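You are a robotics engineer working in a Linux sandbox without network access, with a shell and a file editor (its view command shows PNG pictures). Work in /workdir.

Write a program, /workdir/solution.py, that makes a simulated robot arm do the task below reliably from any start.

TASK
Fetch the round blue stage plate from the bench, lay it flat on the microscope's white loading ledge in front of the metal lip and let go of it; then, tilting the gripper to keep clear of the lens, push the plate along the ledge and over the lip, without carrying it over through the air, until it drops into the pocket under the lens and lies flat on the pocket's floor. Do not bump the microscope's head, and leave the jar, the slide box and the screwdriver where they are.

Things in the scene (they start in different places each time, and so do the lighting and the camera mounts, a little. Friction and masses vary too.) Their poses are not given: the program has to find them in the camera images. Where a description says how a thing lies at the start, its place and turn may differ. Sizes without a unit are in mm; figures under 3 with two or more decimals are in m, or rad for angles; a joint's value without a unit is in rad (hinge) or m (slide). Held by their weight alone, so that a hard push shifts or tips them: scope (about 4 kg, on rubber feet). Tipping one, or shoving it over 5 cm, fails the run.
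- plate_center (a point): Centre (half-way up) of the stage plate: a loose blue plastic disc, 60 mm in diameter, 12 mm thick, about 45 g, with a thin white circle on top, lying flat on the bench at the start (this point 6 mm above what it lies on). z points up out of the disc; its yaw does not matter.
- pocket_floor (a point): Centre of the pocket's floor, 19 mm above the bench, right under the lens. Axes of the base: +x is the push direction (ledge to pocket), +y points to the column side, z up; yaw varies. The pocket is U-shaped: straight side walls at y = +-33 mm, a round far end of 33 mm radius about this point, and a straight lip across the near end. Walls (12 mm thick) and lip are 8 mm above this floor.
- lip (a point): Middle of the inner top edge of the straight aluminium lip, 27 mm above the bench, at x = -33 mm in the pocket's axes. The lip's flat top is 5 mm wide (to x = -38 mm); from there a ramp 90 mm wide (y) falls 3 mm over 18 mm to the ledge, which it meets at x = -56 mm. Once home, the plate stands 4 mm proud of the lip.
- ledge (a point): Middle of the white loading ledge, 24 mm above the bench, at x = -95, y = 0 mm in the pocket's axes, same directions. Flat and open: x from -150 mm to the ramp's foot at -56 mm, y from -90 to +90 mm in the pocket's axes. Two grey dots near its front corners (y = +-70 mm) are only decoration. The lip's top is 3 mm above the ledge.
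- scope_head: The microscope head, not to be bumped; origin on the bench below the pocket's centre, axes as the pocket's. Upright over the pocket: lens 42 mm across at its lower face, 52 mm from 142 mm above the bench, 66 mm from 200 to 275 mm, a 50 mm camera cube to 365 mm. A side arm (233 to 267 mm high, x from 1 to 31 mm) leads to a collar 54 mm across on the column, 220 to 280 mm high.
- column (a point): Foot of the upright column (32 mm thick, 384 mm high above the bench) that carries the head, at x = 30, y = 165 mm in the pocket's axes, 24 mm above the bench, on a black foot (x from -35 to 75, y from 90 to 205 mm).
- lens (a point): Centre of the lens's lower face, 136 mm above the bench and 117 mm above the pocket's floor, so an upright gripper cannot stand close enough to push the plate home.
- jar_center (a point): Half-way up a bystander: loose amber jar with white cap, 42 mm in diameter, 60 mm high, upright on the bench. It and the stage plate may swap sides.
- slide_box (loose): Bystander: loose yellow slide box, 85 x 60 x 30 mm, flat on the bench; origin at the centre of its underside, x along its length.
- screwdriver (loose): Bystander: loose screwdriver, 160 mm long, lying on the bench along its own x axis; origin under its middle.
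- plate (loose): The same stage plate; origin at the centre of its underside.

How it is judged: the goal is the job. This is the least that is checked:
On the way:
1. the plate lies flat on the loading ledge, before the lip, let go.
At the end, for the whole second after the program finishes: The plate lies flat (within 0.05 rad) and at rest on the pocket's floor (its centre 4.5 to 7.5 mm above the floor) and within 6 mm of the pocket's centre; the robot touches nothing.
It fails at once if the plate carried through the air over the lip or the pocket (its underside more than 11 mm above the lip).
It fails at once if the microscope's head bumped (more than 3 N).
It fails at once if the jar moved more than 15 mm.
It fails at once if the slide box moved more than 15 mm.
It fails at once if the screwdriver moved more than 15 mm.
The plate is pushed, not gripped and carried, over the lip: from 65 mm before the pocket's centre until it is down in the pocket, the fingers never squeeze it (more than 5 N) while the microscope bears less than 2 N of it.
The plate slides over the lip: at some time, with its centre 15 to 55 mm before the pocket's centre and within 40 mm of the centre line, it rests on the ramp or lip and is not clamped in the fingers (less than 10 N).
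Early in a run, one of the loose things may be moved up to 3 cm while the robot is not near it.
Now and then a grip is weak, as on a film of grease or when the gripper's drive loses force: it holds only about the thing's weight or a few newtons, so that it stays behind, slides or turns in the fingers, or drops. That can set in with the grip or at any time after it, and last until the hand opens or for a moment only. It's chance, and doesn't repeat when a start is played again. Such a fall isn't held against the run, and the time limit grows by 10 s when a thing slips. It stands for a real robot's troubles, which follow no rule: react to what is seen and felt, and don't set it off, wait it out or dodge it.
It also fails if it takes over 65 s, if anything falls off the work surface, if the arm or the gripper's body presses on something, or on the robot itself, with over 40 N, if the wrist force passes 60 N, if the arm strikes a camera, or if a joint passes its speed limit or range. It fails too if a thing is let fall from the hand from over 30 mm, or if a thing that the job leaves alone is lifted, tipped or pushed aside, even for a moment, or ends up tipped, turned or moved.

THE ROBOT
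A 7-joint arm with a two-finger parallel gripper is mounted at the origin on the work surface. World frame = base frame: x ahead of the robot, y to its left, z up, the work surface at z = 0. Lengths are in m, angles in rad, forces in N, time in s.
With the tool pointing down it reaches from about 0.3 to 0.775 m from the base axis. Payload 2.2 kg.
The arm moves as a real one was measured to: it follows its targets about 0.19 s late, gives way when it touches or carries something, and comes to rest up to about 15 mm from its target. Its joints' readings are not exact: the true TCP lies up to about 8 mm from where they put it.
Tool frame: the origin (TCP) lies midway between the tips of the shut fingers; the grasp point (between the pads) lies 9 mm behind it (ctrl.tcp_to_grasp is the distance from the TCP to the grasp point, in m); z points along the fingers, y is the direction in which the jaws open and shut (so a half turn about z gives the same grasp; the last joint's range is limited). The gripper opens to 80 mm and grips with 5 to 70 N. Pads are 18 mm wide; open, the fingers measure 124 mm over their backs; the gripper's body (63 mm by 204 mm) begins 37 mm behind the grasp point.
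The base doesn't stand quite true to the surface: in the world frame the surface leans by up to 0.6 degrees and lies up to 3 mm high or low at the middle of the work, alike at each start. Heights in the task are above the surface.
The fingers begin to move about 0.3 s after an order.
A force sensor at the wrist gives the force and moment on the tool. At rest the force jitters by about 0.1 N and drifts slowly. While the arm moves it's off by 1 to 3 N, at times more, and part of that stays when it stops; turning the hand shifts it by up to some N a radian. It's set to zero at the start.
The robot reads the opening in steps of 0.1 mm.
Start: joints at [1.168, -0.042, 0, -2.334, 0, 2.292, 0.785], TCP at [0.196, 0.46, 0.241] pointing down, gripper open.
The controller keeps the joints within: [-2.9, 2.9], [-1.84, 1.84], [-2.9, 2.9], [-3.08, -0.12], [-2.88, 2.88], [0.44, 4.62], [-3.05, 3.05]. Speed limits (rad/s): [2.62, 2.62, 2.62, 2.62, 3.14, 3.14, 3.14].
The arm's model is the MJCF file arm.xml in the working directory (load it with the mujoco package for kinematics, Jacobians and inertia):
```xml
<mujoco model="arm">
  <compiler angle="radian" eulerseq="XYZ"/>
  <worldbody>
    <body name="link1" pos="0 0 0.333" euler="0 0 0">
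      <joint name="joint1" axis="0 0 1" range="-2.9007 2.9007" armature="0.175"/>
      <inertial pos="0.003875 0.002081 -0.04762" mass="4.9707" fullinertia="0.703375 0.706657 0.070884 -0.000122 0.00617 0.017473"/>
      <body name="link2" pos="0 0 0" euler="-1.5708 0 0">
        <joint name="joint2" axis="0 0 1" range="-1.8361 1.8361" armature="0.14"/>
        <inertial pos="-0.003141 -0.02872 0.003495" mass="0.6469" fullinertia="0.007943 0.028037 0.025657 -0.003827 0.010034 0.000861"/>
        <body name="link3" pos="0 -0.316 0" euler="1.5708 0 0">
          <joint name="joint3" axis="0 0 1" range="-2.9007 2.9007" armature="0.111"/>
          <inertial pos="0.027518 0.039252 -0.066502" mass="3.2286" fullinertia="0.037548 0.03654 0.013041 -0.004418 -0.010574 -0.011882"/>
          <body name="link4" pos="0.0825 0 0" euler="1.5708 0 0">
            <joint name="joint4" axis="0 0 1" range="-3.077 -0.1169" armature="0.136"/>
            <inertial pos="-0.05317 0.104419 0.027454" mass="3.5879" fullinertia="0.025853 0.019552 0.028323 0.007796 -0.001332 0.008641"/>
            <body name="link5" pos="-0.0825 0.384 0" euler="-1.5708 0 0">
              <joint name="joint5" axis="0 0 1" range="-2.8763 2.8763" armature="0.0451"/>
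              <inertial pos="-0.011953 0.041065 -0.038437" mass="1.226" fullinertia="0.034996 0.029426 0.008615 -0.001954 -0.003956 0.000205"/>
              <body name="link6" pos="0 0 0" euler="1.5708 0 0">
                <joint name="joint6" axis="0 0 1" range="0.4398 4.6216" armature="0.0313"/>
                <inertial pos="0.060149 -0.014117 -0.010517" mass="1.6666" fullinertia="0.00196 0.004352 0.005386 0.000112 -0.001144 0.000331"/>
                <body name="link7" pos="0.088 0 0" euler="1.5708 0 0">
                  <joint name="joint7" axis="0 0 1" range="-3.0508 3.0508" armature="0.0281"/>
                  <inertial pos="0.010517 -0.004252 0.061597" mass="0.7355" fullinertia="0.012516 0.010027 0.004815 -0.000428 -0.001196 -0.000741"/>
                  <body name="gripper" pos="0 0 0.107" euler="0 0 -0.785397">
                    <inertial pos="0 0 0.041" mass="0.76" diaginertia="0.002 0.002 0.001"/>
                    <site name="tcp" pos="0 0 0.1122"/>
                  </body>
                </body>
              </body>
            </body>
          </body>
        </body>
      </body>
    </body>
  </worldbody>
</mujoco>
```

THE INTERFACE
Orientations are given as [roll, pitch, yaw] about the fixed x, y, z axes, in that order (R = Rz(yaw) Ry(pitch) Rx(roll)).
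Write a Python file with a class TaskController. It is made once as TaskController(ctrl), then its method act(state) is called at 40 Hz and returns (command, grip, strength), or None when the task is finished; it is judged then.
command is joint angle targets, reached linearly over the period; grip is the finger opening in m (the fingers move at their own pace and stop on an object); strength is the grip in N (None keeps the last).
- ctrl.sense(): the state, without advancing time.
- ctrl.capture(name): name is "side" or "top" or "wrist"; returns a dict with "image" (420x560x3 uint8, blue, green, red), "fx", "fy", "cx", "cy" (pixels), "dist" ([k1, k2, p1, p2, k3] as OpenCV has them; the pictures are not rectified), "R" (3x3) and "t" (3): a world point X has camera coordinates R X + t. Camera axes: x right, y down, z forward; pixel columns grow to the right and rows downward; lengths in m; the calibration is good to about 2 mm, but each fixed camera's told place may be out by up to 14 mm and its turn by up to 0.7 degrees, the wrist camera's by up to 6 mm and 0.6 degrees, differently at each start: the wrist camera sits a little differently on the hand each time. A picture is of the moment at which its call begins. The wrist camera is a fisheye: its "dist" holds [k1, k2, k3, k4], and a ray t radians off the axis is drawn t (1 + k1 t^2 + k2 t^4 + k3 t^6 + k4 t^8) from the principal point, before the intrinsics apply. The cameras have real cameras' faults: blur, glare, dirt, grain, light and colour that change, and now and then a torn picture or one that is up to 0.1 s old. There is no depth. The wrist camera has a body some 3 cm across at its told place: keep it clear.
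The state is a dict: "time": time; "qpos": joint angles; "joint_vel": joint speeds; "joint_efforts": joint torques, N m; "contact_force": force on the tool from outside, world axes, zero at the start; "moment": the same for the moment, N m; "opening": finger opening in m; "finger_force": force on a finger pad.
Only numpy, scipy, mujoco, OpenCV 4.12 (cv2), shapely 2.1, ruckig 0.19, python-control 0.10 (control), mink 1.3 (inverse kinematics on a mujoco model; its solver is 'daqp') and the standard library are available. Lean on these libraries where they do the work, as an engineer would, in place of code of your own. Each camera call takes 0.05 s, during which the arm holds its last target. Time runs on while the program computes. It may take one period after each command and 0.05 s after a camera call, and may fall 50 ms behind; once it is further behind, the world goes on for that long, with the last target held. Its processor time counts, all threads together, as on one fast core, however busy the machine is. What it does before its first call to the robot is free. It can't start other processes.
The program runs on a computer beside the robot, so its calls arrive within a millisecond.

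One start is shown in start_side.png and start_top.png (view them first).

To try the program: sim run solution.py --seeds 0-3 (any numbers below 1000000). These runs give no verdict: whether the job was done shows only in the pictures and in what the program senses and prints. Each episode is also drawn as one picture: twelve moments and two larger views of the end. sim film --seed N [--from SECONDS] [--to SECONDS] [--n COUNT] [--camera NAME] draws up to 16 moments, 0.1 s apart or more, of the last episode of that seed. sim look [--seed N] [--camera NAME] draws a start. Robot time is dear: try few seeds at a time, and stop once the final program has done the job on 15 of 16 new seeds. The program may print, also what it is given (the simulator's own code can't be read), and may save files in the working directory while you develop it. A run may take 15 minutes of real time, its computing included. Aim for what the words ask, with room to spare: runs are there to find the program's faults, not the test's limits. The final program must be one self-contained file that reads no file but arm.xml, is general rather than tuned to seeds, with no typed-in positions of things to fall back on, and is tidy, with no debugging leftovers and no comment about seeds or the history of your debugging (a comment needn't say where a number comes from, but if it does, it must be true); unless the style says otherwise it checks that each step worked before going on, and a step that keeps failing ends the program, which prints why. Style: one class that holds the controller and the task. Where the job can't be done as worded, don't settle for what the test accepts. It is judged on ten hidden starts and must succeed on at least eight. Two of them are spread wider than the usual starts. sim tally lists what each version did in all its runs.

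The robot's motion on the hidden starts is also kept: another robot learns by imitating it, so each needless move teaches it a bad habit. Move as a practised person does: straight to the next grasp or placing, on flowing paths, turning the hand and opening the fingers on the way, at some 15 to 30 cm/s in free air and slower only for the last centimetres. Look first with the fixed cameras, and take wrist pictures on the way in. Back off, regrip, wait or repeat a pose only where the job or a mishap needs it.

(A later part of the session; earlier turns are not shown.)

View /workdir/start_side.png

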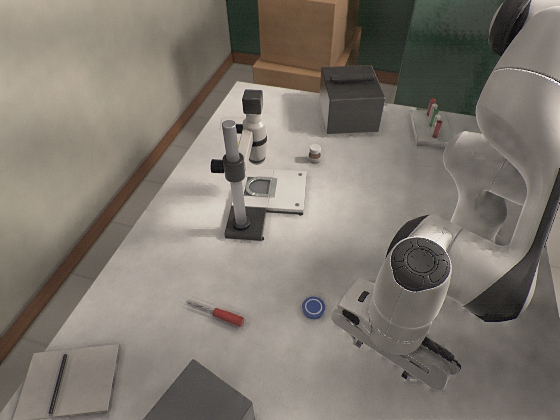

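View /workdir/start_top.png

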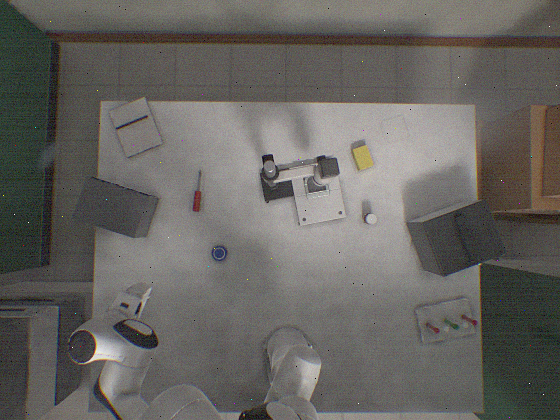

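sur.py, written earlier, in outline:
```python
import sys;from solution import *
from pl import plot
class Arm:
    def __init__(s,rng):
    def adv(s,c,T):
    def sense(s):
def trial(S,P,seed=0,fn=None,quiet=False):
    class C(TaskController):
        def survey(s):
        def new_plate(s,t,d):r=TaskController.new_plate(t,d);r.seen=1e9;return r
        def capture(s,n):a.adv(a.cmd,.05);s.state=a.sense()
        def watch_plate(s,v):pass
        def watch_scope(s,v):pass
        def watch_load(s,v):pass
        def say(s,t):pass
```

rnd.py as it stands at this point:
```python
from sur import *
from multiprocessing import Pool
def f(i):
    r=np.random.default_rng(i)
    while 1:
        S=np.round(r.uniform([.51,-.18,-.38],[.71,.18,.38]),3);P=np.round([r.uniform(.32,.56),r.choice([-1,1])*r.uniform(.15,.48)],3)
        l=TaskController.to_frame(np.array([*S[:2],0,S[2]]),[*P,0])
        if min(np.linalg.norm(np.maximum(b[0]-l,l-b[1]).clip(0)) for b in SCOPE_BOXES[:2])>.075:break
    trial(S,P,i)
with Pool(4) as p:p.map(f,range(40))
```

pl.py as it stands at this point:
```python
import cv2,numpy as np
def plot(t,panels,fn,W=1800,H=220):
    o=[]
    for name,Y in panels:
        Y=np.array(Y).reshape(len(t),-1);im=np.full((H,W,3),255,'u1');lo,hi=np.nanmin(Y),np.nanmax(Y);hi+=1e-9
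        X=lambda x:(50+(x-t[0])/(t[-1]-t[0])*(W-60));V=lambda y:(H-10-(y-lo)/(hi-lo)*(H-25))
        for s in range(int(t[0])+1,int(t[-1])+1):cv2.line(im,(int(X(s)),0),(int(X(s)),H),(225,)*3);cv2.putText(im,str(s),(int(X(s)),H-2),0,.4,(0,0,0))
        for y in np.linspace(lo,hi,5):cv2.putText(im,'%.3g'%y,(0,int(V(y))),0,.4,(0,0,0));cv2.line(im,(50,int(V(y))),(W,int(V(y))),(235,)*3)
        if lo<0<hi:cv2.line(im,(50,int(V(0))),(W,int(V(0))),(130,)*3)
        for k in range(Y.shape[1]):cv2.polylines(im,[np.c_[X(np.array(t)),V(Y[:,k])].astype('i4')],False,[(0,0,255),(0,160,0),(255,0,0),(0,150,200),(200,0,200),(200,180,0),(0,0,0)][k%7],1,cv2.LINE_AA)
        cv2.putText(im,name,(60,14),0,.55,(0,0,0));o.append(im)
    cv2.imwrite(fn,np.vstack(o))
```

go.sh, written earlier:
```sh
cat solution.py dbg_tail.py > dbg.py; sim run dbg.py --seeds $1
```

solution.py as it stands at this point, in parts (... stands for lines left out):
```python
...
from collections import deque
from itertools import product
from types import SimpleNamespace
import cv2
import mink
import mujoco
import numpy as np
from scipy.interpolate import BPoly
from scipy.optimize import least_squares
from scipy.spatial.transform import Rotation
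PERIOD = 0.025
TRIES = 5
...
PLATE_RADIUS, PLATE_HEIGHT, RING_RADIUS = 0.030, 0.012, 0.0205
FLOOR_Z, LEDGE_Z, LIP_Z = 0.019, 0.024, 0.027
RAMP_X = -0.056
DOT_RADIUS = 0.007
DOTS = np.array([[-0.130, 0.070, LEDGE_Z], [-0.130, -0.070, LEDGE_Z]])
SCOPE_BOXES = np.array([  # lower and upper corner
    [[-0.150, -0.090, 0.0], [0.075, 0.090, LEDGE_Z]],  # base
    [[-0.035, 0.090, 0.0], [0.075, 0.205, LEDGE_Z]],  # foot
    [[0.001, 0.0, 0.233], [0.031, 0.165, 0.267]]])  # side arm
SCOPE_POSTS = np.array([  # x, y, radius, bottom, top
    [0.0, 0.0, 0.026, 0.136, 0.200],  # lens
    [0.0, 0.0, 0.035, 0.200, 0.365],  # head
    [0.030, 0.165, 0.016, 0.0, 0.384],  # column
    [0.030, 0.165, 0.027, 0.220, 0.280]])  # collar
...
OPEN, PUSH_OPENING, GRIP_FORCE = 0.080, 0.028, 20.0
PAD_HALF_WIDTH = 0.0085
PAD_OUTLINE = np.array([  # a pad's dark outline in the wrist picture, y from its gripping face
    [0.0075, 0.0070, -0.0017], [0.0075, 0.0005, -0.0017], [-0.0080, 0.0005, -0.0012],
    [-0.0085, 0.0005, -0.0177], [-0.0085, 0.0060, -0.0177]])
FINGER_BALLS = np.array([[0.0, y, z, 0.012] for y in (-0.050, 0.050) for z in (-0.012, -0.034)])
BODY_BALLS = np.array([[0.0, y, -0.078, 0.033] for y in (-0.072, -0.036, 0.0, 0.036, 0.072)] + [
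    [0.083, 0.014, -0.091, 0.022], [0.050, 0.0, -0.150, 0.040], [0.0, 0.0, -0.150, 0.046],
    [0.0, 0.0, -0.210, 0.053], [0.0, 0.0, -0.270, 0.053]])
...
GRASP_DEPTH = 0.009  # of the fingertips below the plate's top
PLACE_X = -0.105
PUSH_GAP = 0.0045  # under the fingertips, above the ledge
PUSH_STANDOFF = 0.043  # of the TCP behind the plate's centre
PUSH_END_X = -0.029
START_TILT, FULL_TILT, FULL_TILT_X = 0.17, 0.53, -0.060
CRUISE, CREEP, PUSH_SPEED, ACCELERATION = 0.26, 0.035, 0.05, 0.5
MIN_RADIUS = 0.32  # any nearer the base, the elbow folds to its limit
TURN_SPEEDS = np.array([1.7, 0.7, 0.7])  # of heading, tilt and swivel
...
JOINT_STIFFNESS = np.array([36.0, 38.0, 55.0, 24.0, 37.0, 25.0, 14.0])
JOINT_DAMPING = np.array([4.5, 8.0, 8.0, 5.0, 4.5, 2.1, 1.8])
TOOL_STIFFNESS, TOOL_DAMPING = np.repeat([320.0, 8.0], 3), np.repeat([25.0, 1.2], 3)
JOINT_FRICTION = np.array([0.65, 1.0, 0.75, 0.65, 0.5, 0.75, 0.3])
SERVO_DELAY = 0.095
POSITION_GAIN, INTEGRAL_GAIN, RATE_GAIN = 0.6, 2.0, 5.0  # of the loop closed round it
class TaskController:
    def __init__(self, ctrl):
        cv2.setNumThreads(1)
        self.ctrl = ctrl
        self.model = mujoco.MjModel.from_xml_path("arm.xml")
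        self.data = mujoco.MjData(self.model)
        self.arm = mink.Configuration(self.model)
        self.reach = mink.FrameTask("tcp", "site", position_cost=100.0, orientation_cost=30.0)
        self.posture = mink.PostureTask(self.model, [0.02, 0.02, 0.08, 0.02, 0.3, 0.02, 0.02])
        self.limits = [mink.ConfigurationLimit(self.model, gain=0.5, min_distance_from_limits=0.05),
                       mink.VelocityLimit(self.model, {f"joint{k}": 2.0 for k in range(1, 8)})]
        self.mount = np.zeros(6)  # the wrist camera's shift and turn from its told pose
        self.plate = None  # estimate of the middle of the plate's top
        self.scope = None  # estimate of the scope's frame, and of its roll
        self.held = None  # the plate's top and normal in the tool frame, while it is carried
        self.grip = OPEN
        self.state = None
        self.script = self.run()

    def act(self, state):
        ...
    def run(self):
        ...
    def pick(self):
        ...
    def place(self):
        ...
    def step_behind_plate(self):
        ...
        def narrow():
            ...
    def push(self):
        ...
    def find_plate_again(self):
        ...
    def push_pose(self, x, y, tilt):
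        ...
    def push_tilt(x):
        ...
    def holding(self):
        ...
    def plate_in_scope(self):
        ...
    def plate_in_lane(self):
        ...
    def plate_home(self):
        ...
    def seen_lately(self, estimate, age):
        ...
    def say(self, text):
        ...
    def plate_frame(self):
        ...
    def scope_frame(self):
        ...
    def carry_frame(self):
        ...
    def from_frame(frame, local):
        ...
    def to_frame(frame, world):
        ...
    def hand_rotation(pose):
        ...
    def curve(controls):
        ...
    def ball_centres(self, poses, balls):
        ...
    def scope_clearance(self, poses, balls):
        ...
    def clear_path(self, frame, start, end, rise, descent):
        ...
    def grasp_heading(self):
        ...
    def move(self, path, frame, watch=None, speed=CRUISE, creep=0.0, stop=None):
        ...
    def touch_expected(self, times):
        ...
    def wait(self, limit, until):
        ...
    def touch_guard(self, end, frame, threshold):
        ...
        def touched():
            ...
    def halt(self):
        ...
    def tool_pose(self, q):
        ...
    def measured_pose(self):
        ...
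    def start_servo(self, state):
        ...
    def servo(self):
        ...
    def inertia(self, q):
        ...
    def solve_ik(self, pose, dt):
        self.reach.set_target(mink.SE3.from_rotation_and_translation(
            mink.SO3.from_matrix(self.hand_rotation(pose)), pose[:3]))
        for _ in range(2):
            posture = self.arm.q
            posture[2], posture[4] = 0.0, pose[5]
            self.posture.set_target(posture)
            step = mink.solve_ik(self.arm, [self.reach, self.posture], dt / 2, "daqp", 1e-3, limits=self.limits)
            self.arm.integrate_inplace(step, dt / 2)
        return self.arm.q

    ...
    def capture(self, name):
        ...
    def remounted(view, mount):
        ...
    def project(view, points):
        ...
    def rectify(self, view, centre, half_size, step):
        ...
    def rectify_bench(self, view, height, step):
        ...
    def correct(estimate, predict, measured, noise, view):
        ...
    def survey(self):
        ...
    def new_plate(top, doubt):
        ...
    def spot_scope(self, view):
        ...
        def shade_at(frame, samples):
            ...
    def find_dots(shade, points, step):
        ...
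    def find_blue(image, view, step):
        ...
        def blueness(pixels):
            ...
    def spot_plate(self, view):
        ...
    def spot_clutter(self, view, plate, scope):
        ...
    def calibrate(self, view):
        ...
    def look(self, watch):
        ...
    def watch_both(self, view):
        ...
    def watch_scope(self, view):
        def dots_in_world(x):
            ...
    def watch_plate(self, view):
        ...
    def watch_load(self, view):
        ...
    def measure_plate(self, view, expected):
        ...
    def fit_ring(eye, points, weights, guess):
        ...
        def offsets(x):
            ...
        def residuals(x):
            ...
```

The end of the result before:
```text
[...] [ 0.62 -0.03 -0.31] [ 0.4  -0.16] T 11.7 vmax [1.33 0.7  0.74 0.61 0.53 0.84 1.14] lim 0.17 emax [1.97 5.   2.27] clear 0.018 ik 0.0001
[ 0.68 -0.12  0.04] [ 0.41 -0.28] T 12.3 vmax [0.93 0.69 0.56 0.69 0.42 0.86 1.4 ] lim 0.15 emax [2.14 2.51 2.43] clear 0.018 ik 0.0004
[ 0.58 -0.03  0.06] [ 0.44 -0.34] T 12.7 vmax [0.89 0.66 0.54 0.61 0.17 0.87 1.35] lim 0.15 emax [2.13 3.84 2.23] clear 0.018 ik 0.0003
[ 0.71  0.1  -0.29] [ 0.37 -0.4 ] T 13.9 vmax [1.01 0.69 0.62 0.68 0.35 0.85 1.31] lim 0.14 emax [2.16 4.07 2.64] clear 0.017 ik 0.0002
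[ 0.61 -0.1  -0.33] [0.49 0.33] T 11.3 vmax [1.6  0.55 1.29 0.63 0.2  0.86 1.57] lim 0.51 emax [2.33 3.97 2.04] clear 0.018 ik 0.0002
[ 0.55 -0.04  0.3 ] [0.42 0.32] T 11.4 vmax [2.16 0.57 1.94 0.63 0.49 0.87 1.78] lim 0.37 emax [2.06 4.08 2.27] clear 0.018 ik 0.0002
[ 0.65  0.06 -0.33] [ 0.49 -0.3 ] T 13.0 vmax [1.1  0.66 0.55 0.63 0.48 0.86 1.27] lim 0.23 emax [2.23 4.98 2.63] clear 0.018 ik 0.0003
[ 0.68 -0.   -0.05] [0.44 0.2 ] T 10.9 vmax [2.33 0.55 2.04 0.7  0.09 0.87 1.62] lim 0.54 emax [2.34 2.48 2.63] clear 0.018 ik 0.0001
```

```bash
cd /workdir; python -c "
from sur import *
trial((.67,.11,.01),(.39,.28),0,'z.png')"
```

View /workdir/z.png

```text
(0.67, 0.11, 0.01) (0.39, 0.28) T 10.7 vmax [1.48 0.52 1.22 0.69 0.28 0.86 1.73] lim 0.59 emax [2.8  3.39 2.62] push [0.71 1.02 0.64] clear 0.018 ik 0.0001
```

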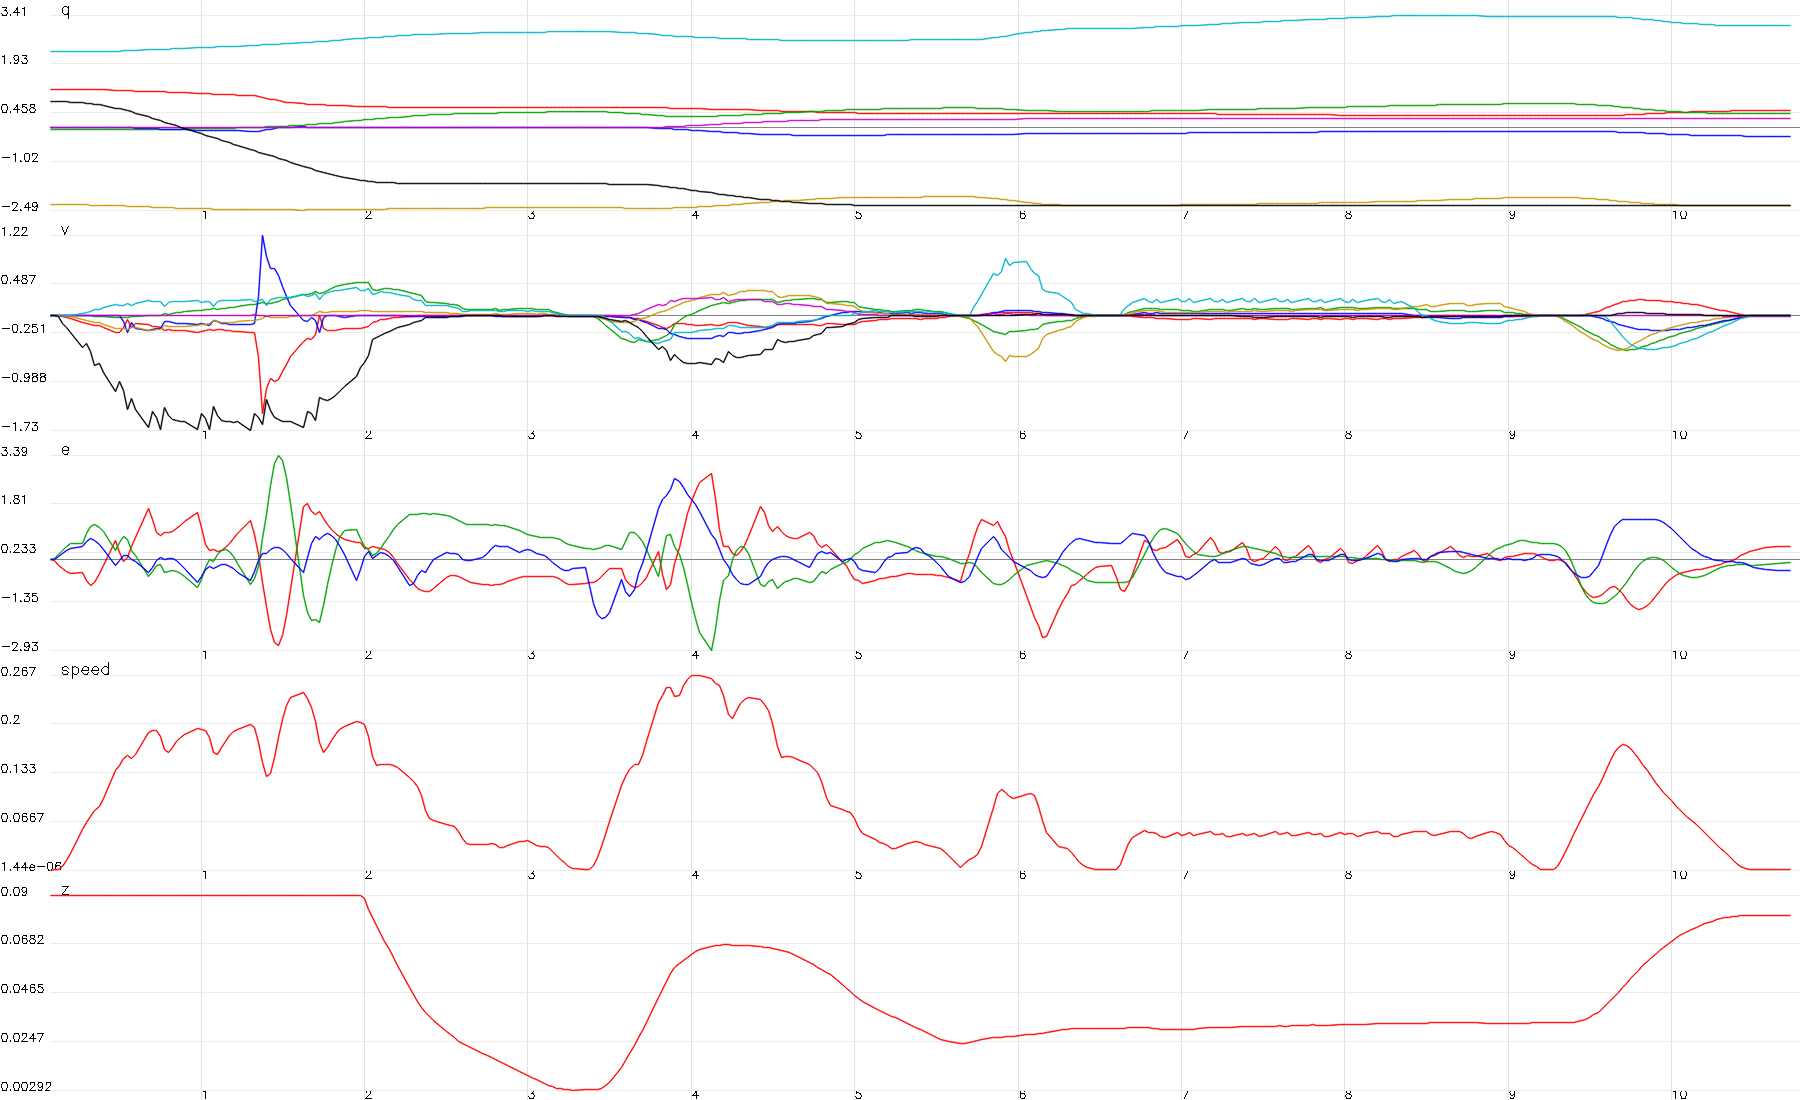

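```bash
cd /workdir; python - <<'E'
s=open('solution.py').read()
a=s.index("        for _ in range(2):\n            posture");b=s.index("        return self.arm.q")
s=s[:a]+'''        posture = self.arm.q
        posture[2], posture[4] = 0.0, pose[5]
        self.posture.set_target(posture)
        rate = mink.solve_ik(self.arm, [self.reach, self.posture], dt, "daqp", 1e-4, limits=self.limits)
        self.arm.integrate_inplace(rate, dt)
'''+s[b:]
s=s.replace("0.3, 0.02, 0.02])","0.3, 0.02, 0.02], gain=0.3)")
open('solution.py','w').write(s)
E
OMP_NUM_THREADS=1 python rnd.py | sed 's/.*vmax \[//; s/\].*lim//; s/emax.*ik//' | python -c "
import sys,numpy as np;a=np.loadtxt(sys.stdin);print(a.max(0),a.min(0))"; sh go.sh 1-2
```

```text
[1.73e+00 7.70e-01 1.32e+00 8.60e-01 8.80e-01 9.10e-01 1.78e+00 6.70e-01
 1.30e-03] [3.90e-01 5.10e-01 1.00e-02 5.40e-01 0.00e+00 8.40e-01 1.14e+00 1.30e-01
 1.00e-03]
seed 1: stopped at 34.88 s: the program stopped with an error, or used up its computing time (34.88 s, 0.05 s of it while the program computed)
  peaks (forces smoothed over 0.04 s; joint_speed as a share of its limit): {'wrist_N': 16.92, 'joint_speed': 0.66}
  printed:
    Traceback (most recent call last):
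      File "/workdir/dbg.py", line 824, in act
        f='data/run_%d.pkl'%int(_tm.time()*1000);_pk.dump(dict(log=s._log,ims=s._ims,ev=s._ev,mount=s.mount),open(f,'wb'))
                                                 ~~~~~~~~^^^^^^^^^^^^^^^^^^^^^^^^^^^^^^^^^^^^^^^^^^^^^^^^^^^^^^^^^^^^^^^^^
    OSError: [Errno 27] File too large
     12.4 s  The plate is not down in the pocket.
     16.8 s  The plate is not down in the pocket.
     21.2 s  The plate is not down in the pocket.
     25.0 s  The fingers closed on nothing.
     31.4 s  The fingers closed on nothing.
    Giving up: the plate is nowhere to be seen
seed 2: ran (30.15 s, 0.17 s of it while the program computed)
  peaks (forces smoothed over 0.04 s; joint_speed as a share of its limit): {'wrist_N': 7.05, 'joint_speed': 0.58}
  printed:
     12.9 s  The plate is not down in the pocket.
     16.7 s  The plate is not down in the pocket.
     20.9 s  The plate is not down in the pocket.
     24.5 s  The plate is not down in the pocket.
     28.7 s  The plate is not down in the pocket.
    Giving up: the plate is not in the pocket after 5 tries
    data/run_1799215060124.pkl [(0.2, 3.9, False), (4.45, 7.17, True), (7.6, 8.53, False), (8.72, 11.43, False), (11.43, 12.72, False), (12.95, 14.8, False), (14.8, 15.15, False), (15.15, 16.45, False), (16.68, 19.1, False), (19.1, 19.35, False), (19.35, 20.65, False), (20.88, 22.57, False), (22.57, 22.95, False), (22.95, 24.25, False), (24.48, 26.9, False), (26.9, 27.2, False), (27.2, 28.5, False)]
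    final [12.6 -2.1 27.6] [-59.  -12.8]
seed 1 drawn, picture: /workdir/pics/film_27_1.png
seed 2 drawn, picture: /workdir/pics/film_27_2.png
2 run
```

View /workdir/pics/film_27_2.png

```bash
cd /workdir; ls -la data/run*; cat > an.py <<'E'
import sys,pickle,glob;from solution import *;from pl import plot
np.set_printoptions(precision=1,suppress=True,linewidth=200)
def load(f):
    D=pickle.load(open(f,'rb'))
    for i in D['ims']:
        if i['view']['image'].ndim<3:i['view']['image']=cv2.imdecode(i['view']['image'],1)
    return D
c=TaskController(None)
if __name__=='__main__':
  D=load(sys.argv[1]);T0,T1=float(sys.argv[2]),float(sys.argv[3])
  L=[l for l in D['log'] if T0<=l['st']['time']<T1];t=np.array([l['st']['time'] for l in L]);g=lambda k:np.array([l['st'][k] for l in L])
  P=np.array([c.tool_pose(q)[0] for q in g('qpos')]);R=np.array([c.tool_pose(l['ref'])[0] for l in L]);Rd=np.array([np.interp(t-SERVO_DELAY,t,x) for x in R.T]).T
  loc=np.array([c.to_frame(l['scope'][:4],p) for l,p in zip(L,P)])*1e3
  plot(t,[('err',1e3*(P-Rd)),('speed',np.linalg.norm(np.gradient(P,t,axis=0),axis=1)),('z, y in scope',np.c_[loc[:,2].clip(0,45),loc[:,1].clip(-10,10)]),('F',g('contact_force')),('open ff',np.c_[g('opening')*1e3,g('finger_force')]),('v',g('joint_vel'))],'z.png',H=200)
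  o=[]
  for i in D['ims']:
    if 'w' not in i or not T0<=i['t']<T1:continue
    s=i['sight'];p=c.tool_pose(i['view']['q'])[0]
    print('%.2f %.3f'%(i['t'],i['cpu']),i['w'][6:],'tcp',1e3*c.to_frame(i['scope'][:4],p),'S',int(i['sok']),i['scope']*1e3,'P',int(i['pok']),s and ('%s %s %d'%(1e3*c.to_frame(i['scope'][:4],s['top']),1e3*c.to_frame(np.r_[0,0,0,i['scope'][3]],s['normal'])[:2],s['ringed'])),'' if i['held'] is None else i['held']*1e3)
    im=i['view']['image'][130:370,100:440];im=(255*(im/np.percentile(im,97)).clip(0,1)**.7).astype('u1')[::-1,::-1].copy();cv2.putText(im,'%.2f'%i['t'],(5,15),0,.5,(0,255,255));o.append(im)
  o=[o[int(k)] for k in np.linspace(0,len(o)-1,30)]
  cv2.imwrite('m_w.png',np.vstack([np.hstack(o[k:k+6]) for k in range(0,30,6)]))
E
python an.py data/run_1799215060124.pkl 0 13.2
```

View /workdir/z.png

View /workdir/m_w.png

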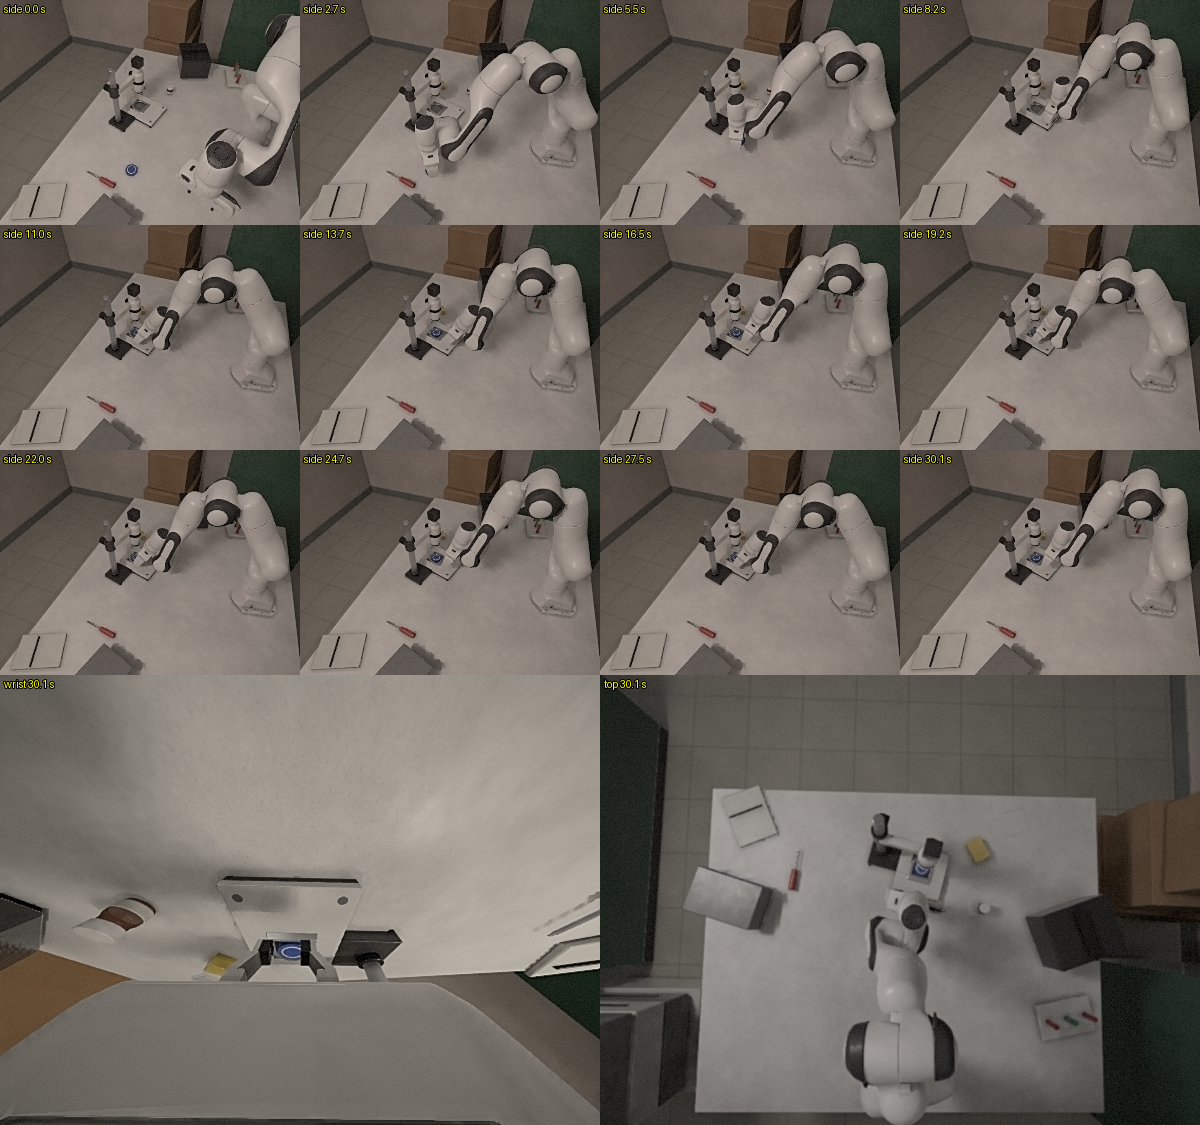

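```text
-rw-r--r-- 1 agent agent 62896701 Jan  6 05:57 data/run_1799215060124.pkl
-rw-r--r-- 1 agent agent 67108864 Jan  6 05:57 data/run_1799215067314.pkl
0.25 0.008 plate tcp [-574.6  408.7  242. ] S 0 [ 655.2  -75.5   -0.  -244.5    0. ] P 0 None 
0.45 0.004 plate tcp [-573.5  408.5  241.9] S 0 [ 655.2  -75.5   -0.  -244.5    0. ] P 0 None 
0.65 0.005 plate tcp [-560.2  406.6  238.7] S 0 [ 655.2  -75.5   -0.  -244.5    0. ] P 0 None 
0.85 0.004 plate tcp [-537.1  404.6  231.8] S 0 [ 655.2  -75.5   -0.  -244.5    0. ] P 0 None 
1.15 0.008 plate tcp [-485.4  399.8  219.2] S 0 [ 655.2  -75.5   -0.  -244.5    0. ] P 0 None 
1.45 0.016 plate tcp [-434.1  393.8  205.5] S 0 [ 655.2  -75.5   -0.  -244.5    0. ] P 0 None 
1.75 0.010 plate tcp [-379.9  387.2  189.4] S 0 [ 655.2  -75.5   -0.  -244.5    0. ] P 1 [-221.7  354.3   11.5] [-39.8  -4.2] 1 
2.05 0.014 plate tcp [-327.7  372.3  169.4] S 0 [ 655.2  -75.5   -0.  -244.5    0. ] P 1 [-221.8  355.7   12.2] [-45.4 -10.5] 1 
2.35 0.013 plate tcp [-277.   361.9  144. ] S 0 [ 655.2  -75.5   -0.  -244.5    0. ] P 1 [-221.5  356.2   12.1] [-46.4 -21.5] 1 
2.65 0.011 plate tcp [-234.7  357.    99.4] S 0 [ 655.2  -75.5   -0.  -244.5    0. ] P 1 [-222.3  356.3   13.4] [-28.5 -26.3] 1 
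2.95 0.010 plate tcp [-222.1  355.5   53.5] S 0 [ 655.2  -75.5   -0.  -244.5    0. ] P 1 [-222.3  356.2   13.1] [-34.6 -29.9] 1 
3.15 0.010 plate tcp [-221.9  355.6   32.6] S 0 [ 655.2  -75.5   -0.  -244.5    0. ] P 1 [-222.5  355.9   13.2] [-30.1 -23.9] 1 
3.35 0.011 plate tcp [-221.9  355.7   23.1] S 0 [ 655.2  -75.5   -0.  -244.5    0. ] P 1 [-222.6  355.7   13.2] [-25.9 -23.1] 1 
3.55 0.011 plate tcp [-222.3  355.2   15.2] S 0 [ 655.2  -75.5   -0.  -244.5    0. ] P 1 [-222.7  355.6   13.1] [-38.7 -32.6] 1 
4.50 0.012 load tcp [-222.5  355.1    3.6] S 0 [ 655.2  -75.5   -0.  -244.5    0. ] P 0 [-222.5  355.3   13. ] [-32.6 -22.6] 1 [-0.2  0.1 -9.5]
4.70 0.010 load tcp [-222.   355.7    5.1] S 0 [ 655.2  -75.5   -0.  -244.5    0. ] P 0 [-222.   355.9   14.3] [-37.4 -24.5] 1 [-0.2  0.1 -9.4]
4.92 0.015 load tcp [-217.3  351.    28. ] S 0 [ 655.2  -75.5   -0.  -244.5    0. ] P 0 [-217.2  351.2   37.3] [-40.4 -28.1] 1 [-0.2  0.1 -9.3]
5.22 0.014 load tcp [-195.6  276.4   56.9] S 1 [ 645.2  -62.4    0.2 -273.5   10.2] P 0 [-195.4  276.6   66.3] [-36.4 -22.9] 1 [-0.3  0.1 -9.3]
5.53 0.015 load tcp [-179.9  217.    67.1] S 1 [ 647.   -66.3   -0.1 -278.5    9.3] P 0 [-179.5  217.2   76.3] [-39.  -16.3] 1 [-0.4  0.  -9.3]
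5.83 0.016 load tcp [-157.7  146.    68.9] S 1 [ 649.7  -67.3   -0.2 -278.6    4.7] P 0 [-157.1  146.2   78. ] [-43.3  -9.9] 1 [-0.5 -0.  -9.2]
6.12 0.014 load tcp [-133.9   78.3   65.7] S 0 [ 649.7  -67.3   -0.2 -278.6    4.7] P 0 [-133.4   78.4   74.9] [-40.1  -3.1] 1 [-0.5 -0.  -9.2]
6.42 0.013 load tcp [-120.9   27.7   58.1] S 1 [ 654.3  -68.2    0.5 -281.     2.5] P 0 [-120.5   27.7   67.4] [-38.5   6.7] 1 [-0.4  0.  -9.3]
6.62 0.017 load tcp [-113.1    7.    49. ] S 1 [ 654.5  -68.     0.8 -279.4    1.7] P 0 [-112.9    7.1   58.4] [-35.3  10.6] 1 [-0.3  0.  -9.4]
6.83 0.016 load tcp [-107.1    1.8   39.8] S 1 [ 654.4  -68.2    0.7 -279.9    1.6] P 0 [-106.9    1.9   49.2] [-36.6   8.7] 1 [-0.2  0.1 -9.4]
7.65 0.018 both tcp [-104.2   -0.7   27.2] S 1 [ 654.3  -68.2    0.6 -279.9    1.7] P 1 [-104.2   -0.7   36.2] [-37.1  -4.6] 1 
7.88 0.015 both tcp [-105.4   -0.4   27. ] S 1 [ 654.3  -68.2    0.5 -280.     1.4] P 1 [-104.1   -0.7   36.2] [-38.1  -3.2] 1 
8.07 0.020 both tcp [-125.     0.3   26.9] S 1 [ 654.9  -68.6    0.1 -276.9    8.3] P 1 [-103.8   -0.7   36.9] [-37.6 -10.3] 1 
8.78 0.008 scope tcp [-147.6   -0.9   29.1] S 1 [ 653.6  -68.5    0.7 -272.8   16.8] P 0 None 
8.97 0.009 scope tcp [-146.3   -0.6   29.7] S 1 [ 653.6  -68.4    0.7 -272.2   18.7] P 0 None 
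9.18 0.009 scope tcp [-136.9    0.2   30.9] S 1 [ 653.4  -68.1    0.5 -271.6   21.4] P 0 None 
9.40 0.010 scope tcp [-126.1   -1.    30.9] S 1 [ 653.8  -67.7    0.4 -271.6   21. ] P 0 None 
9.60 0.005 scope tcp [-116.1   -0.7   31. ] S 1 [ 653.9  -67.5    0.5 -271.6   19.6] P 0 None 
9.80 0.009 scope tcp [-105.9   -0.8   31.4] S 1 [ 654.   -67.2    0.5 -271.5   18.5] P 0 None 
10.03 0.007 scope tcp [-94.2  -0.5  31.9] S 1 [ 653.7  -67.     0.4 -271.6   19.6] P 0 None 
10.22 0.007 scope tcp [-83.8  -0.3  32.2] S 1 [ 653.6  -66.8    0.3 -271.8   20.8] P 0 None 
10.43 0.007 scope tcp [-74.1  -0.4  32.8] S 1 [ 653.6  -66.6    0.2 -271.8   21.1] P 0 None 
10.65 0.004 scope tcp [-62.9  -0.5  33.4] S 1 [ 653.6  -66.4    0.  -271.8   21.5] P 0 None 
10.85 0.006 scope tcp [-52.4  -0.6  33.5] S 1 [ 653.8  -66.1   -0.1 -270.9   21.5] P 0 None 
11.05 0.005 scope tcp [-42.2   0.   33.6] S 1 [ 654.1  -65.7   -0.1 -266.1   23.4] P 0 None 
12.78 0.017 both tcp [-115.5    0.9   79.1] S 1 [ 654.3  -66.6    1.3 -266.7   29.1] P 1 [12.7 -2.2 27.6] [-60.2 -10.2] 1 
12.85 0.017 both tcp [-115.4    0.9   79. ] S 1 [ 654.3  -66.6    1.4 -266.9   30.3] P 1 [12.2 -2.1 27.8] [-58.6 -12.4] 1 
12.93 0.015 both tcp [-115.4    0.9   79. ] S 1 [ 654.3  -66.6    1.4 -267.    30.9] P 1 [11.5 -2.  28.1] [-57.1 -13.2] 1 
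13.15 0.013 both tcp [-115.5    0.9   79. ] S 1 [ 654.3  -66.6    1.4 -267.    31. ] P 1 [12.5 -2.1 27.6] [-59.4 -11.1] 1
```

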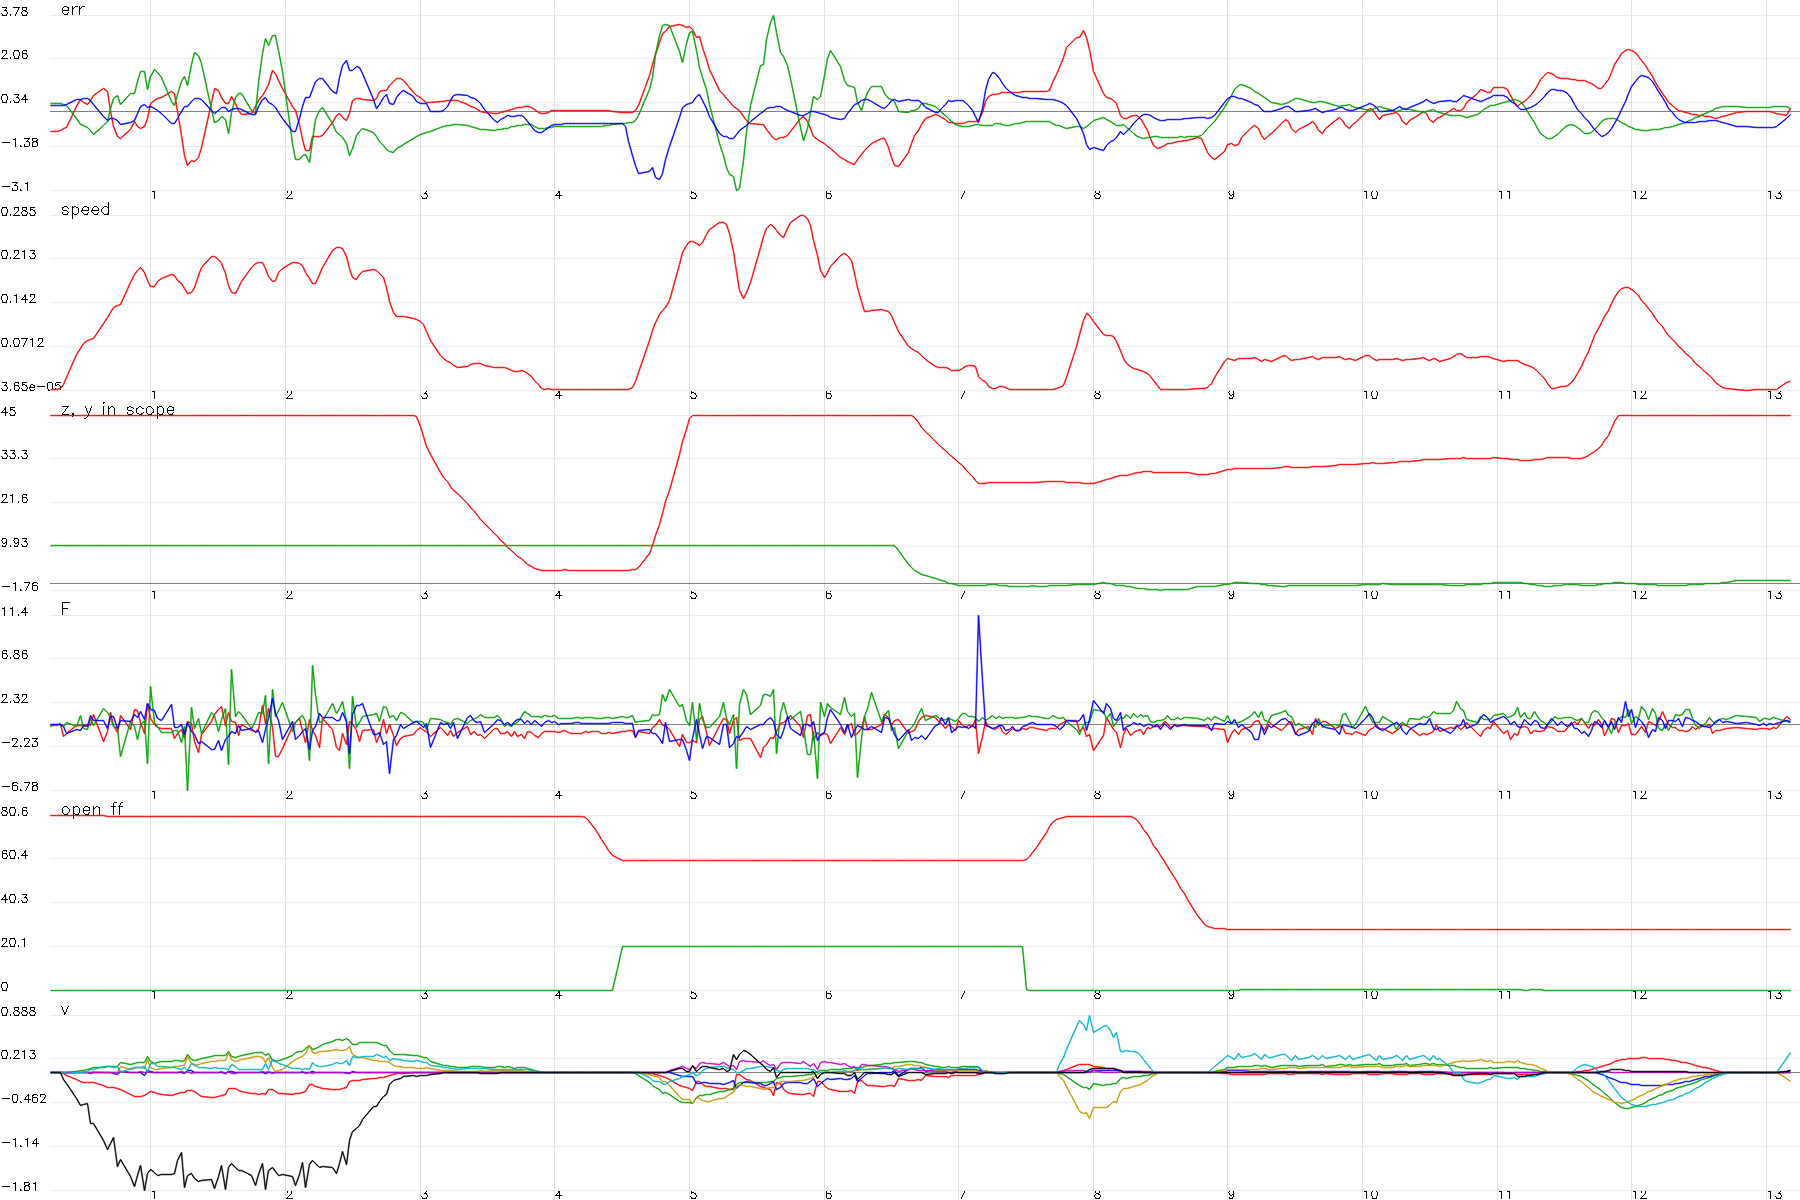

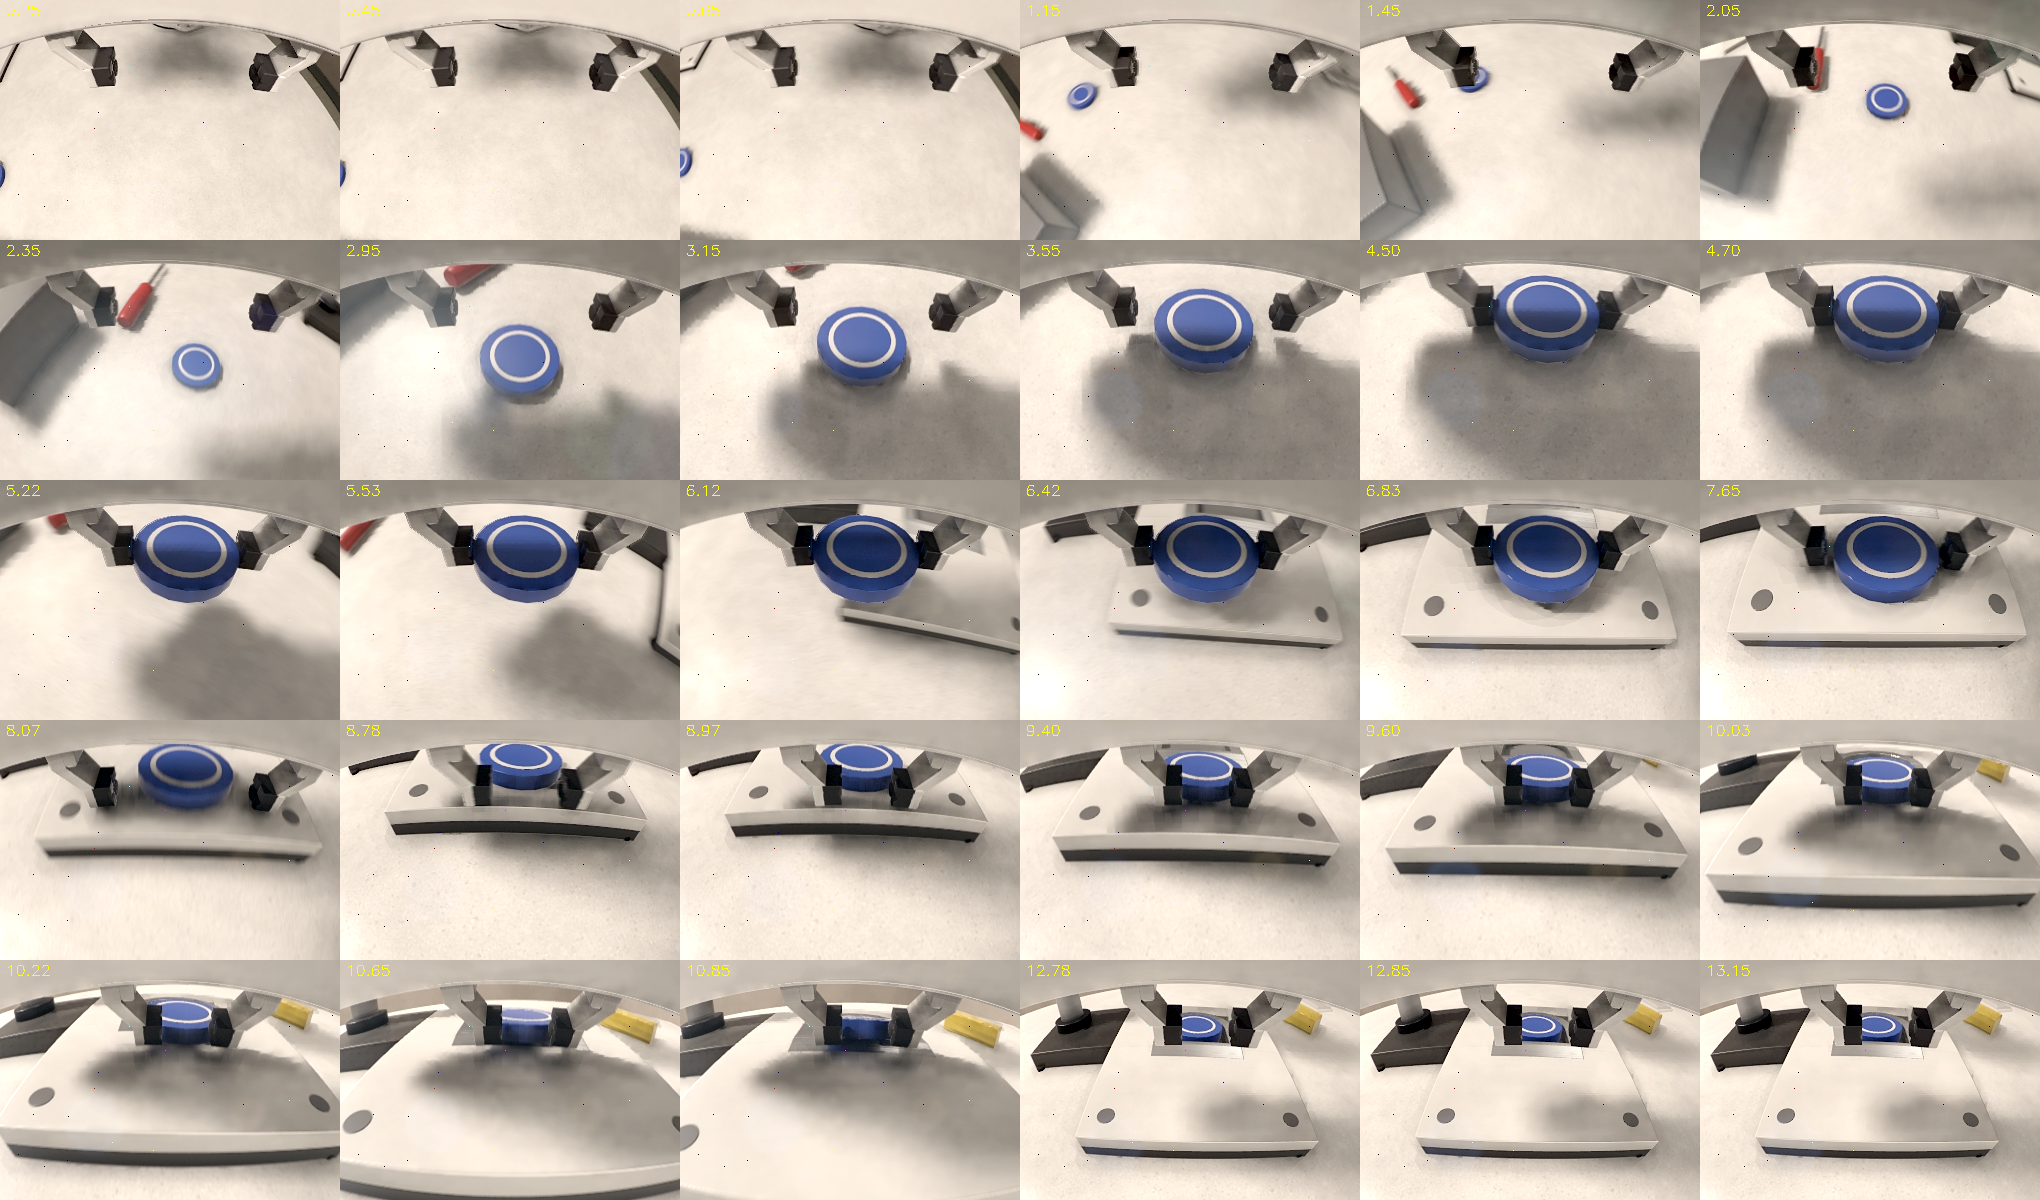

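View /workdir/pics/film_27_1.png

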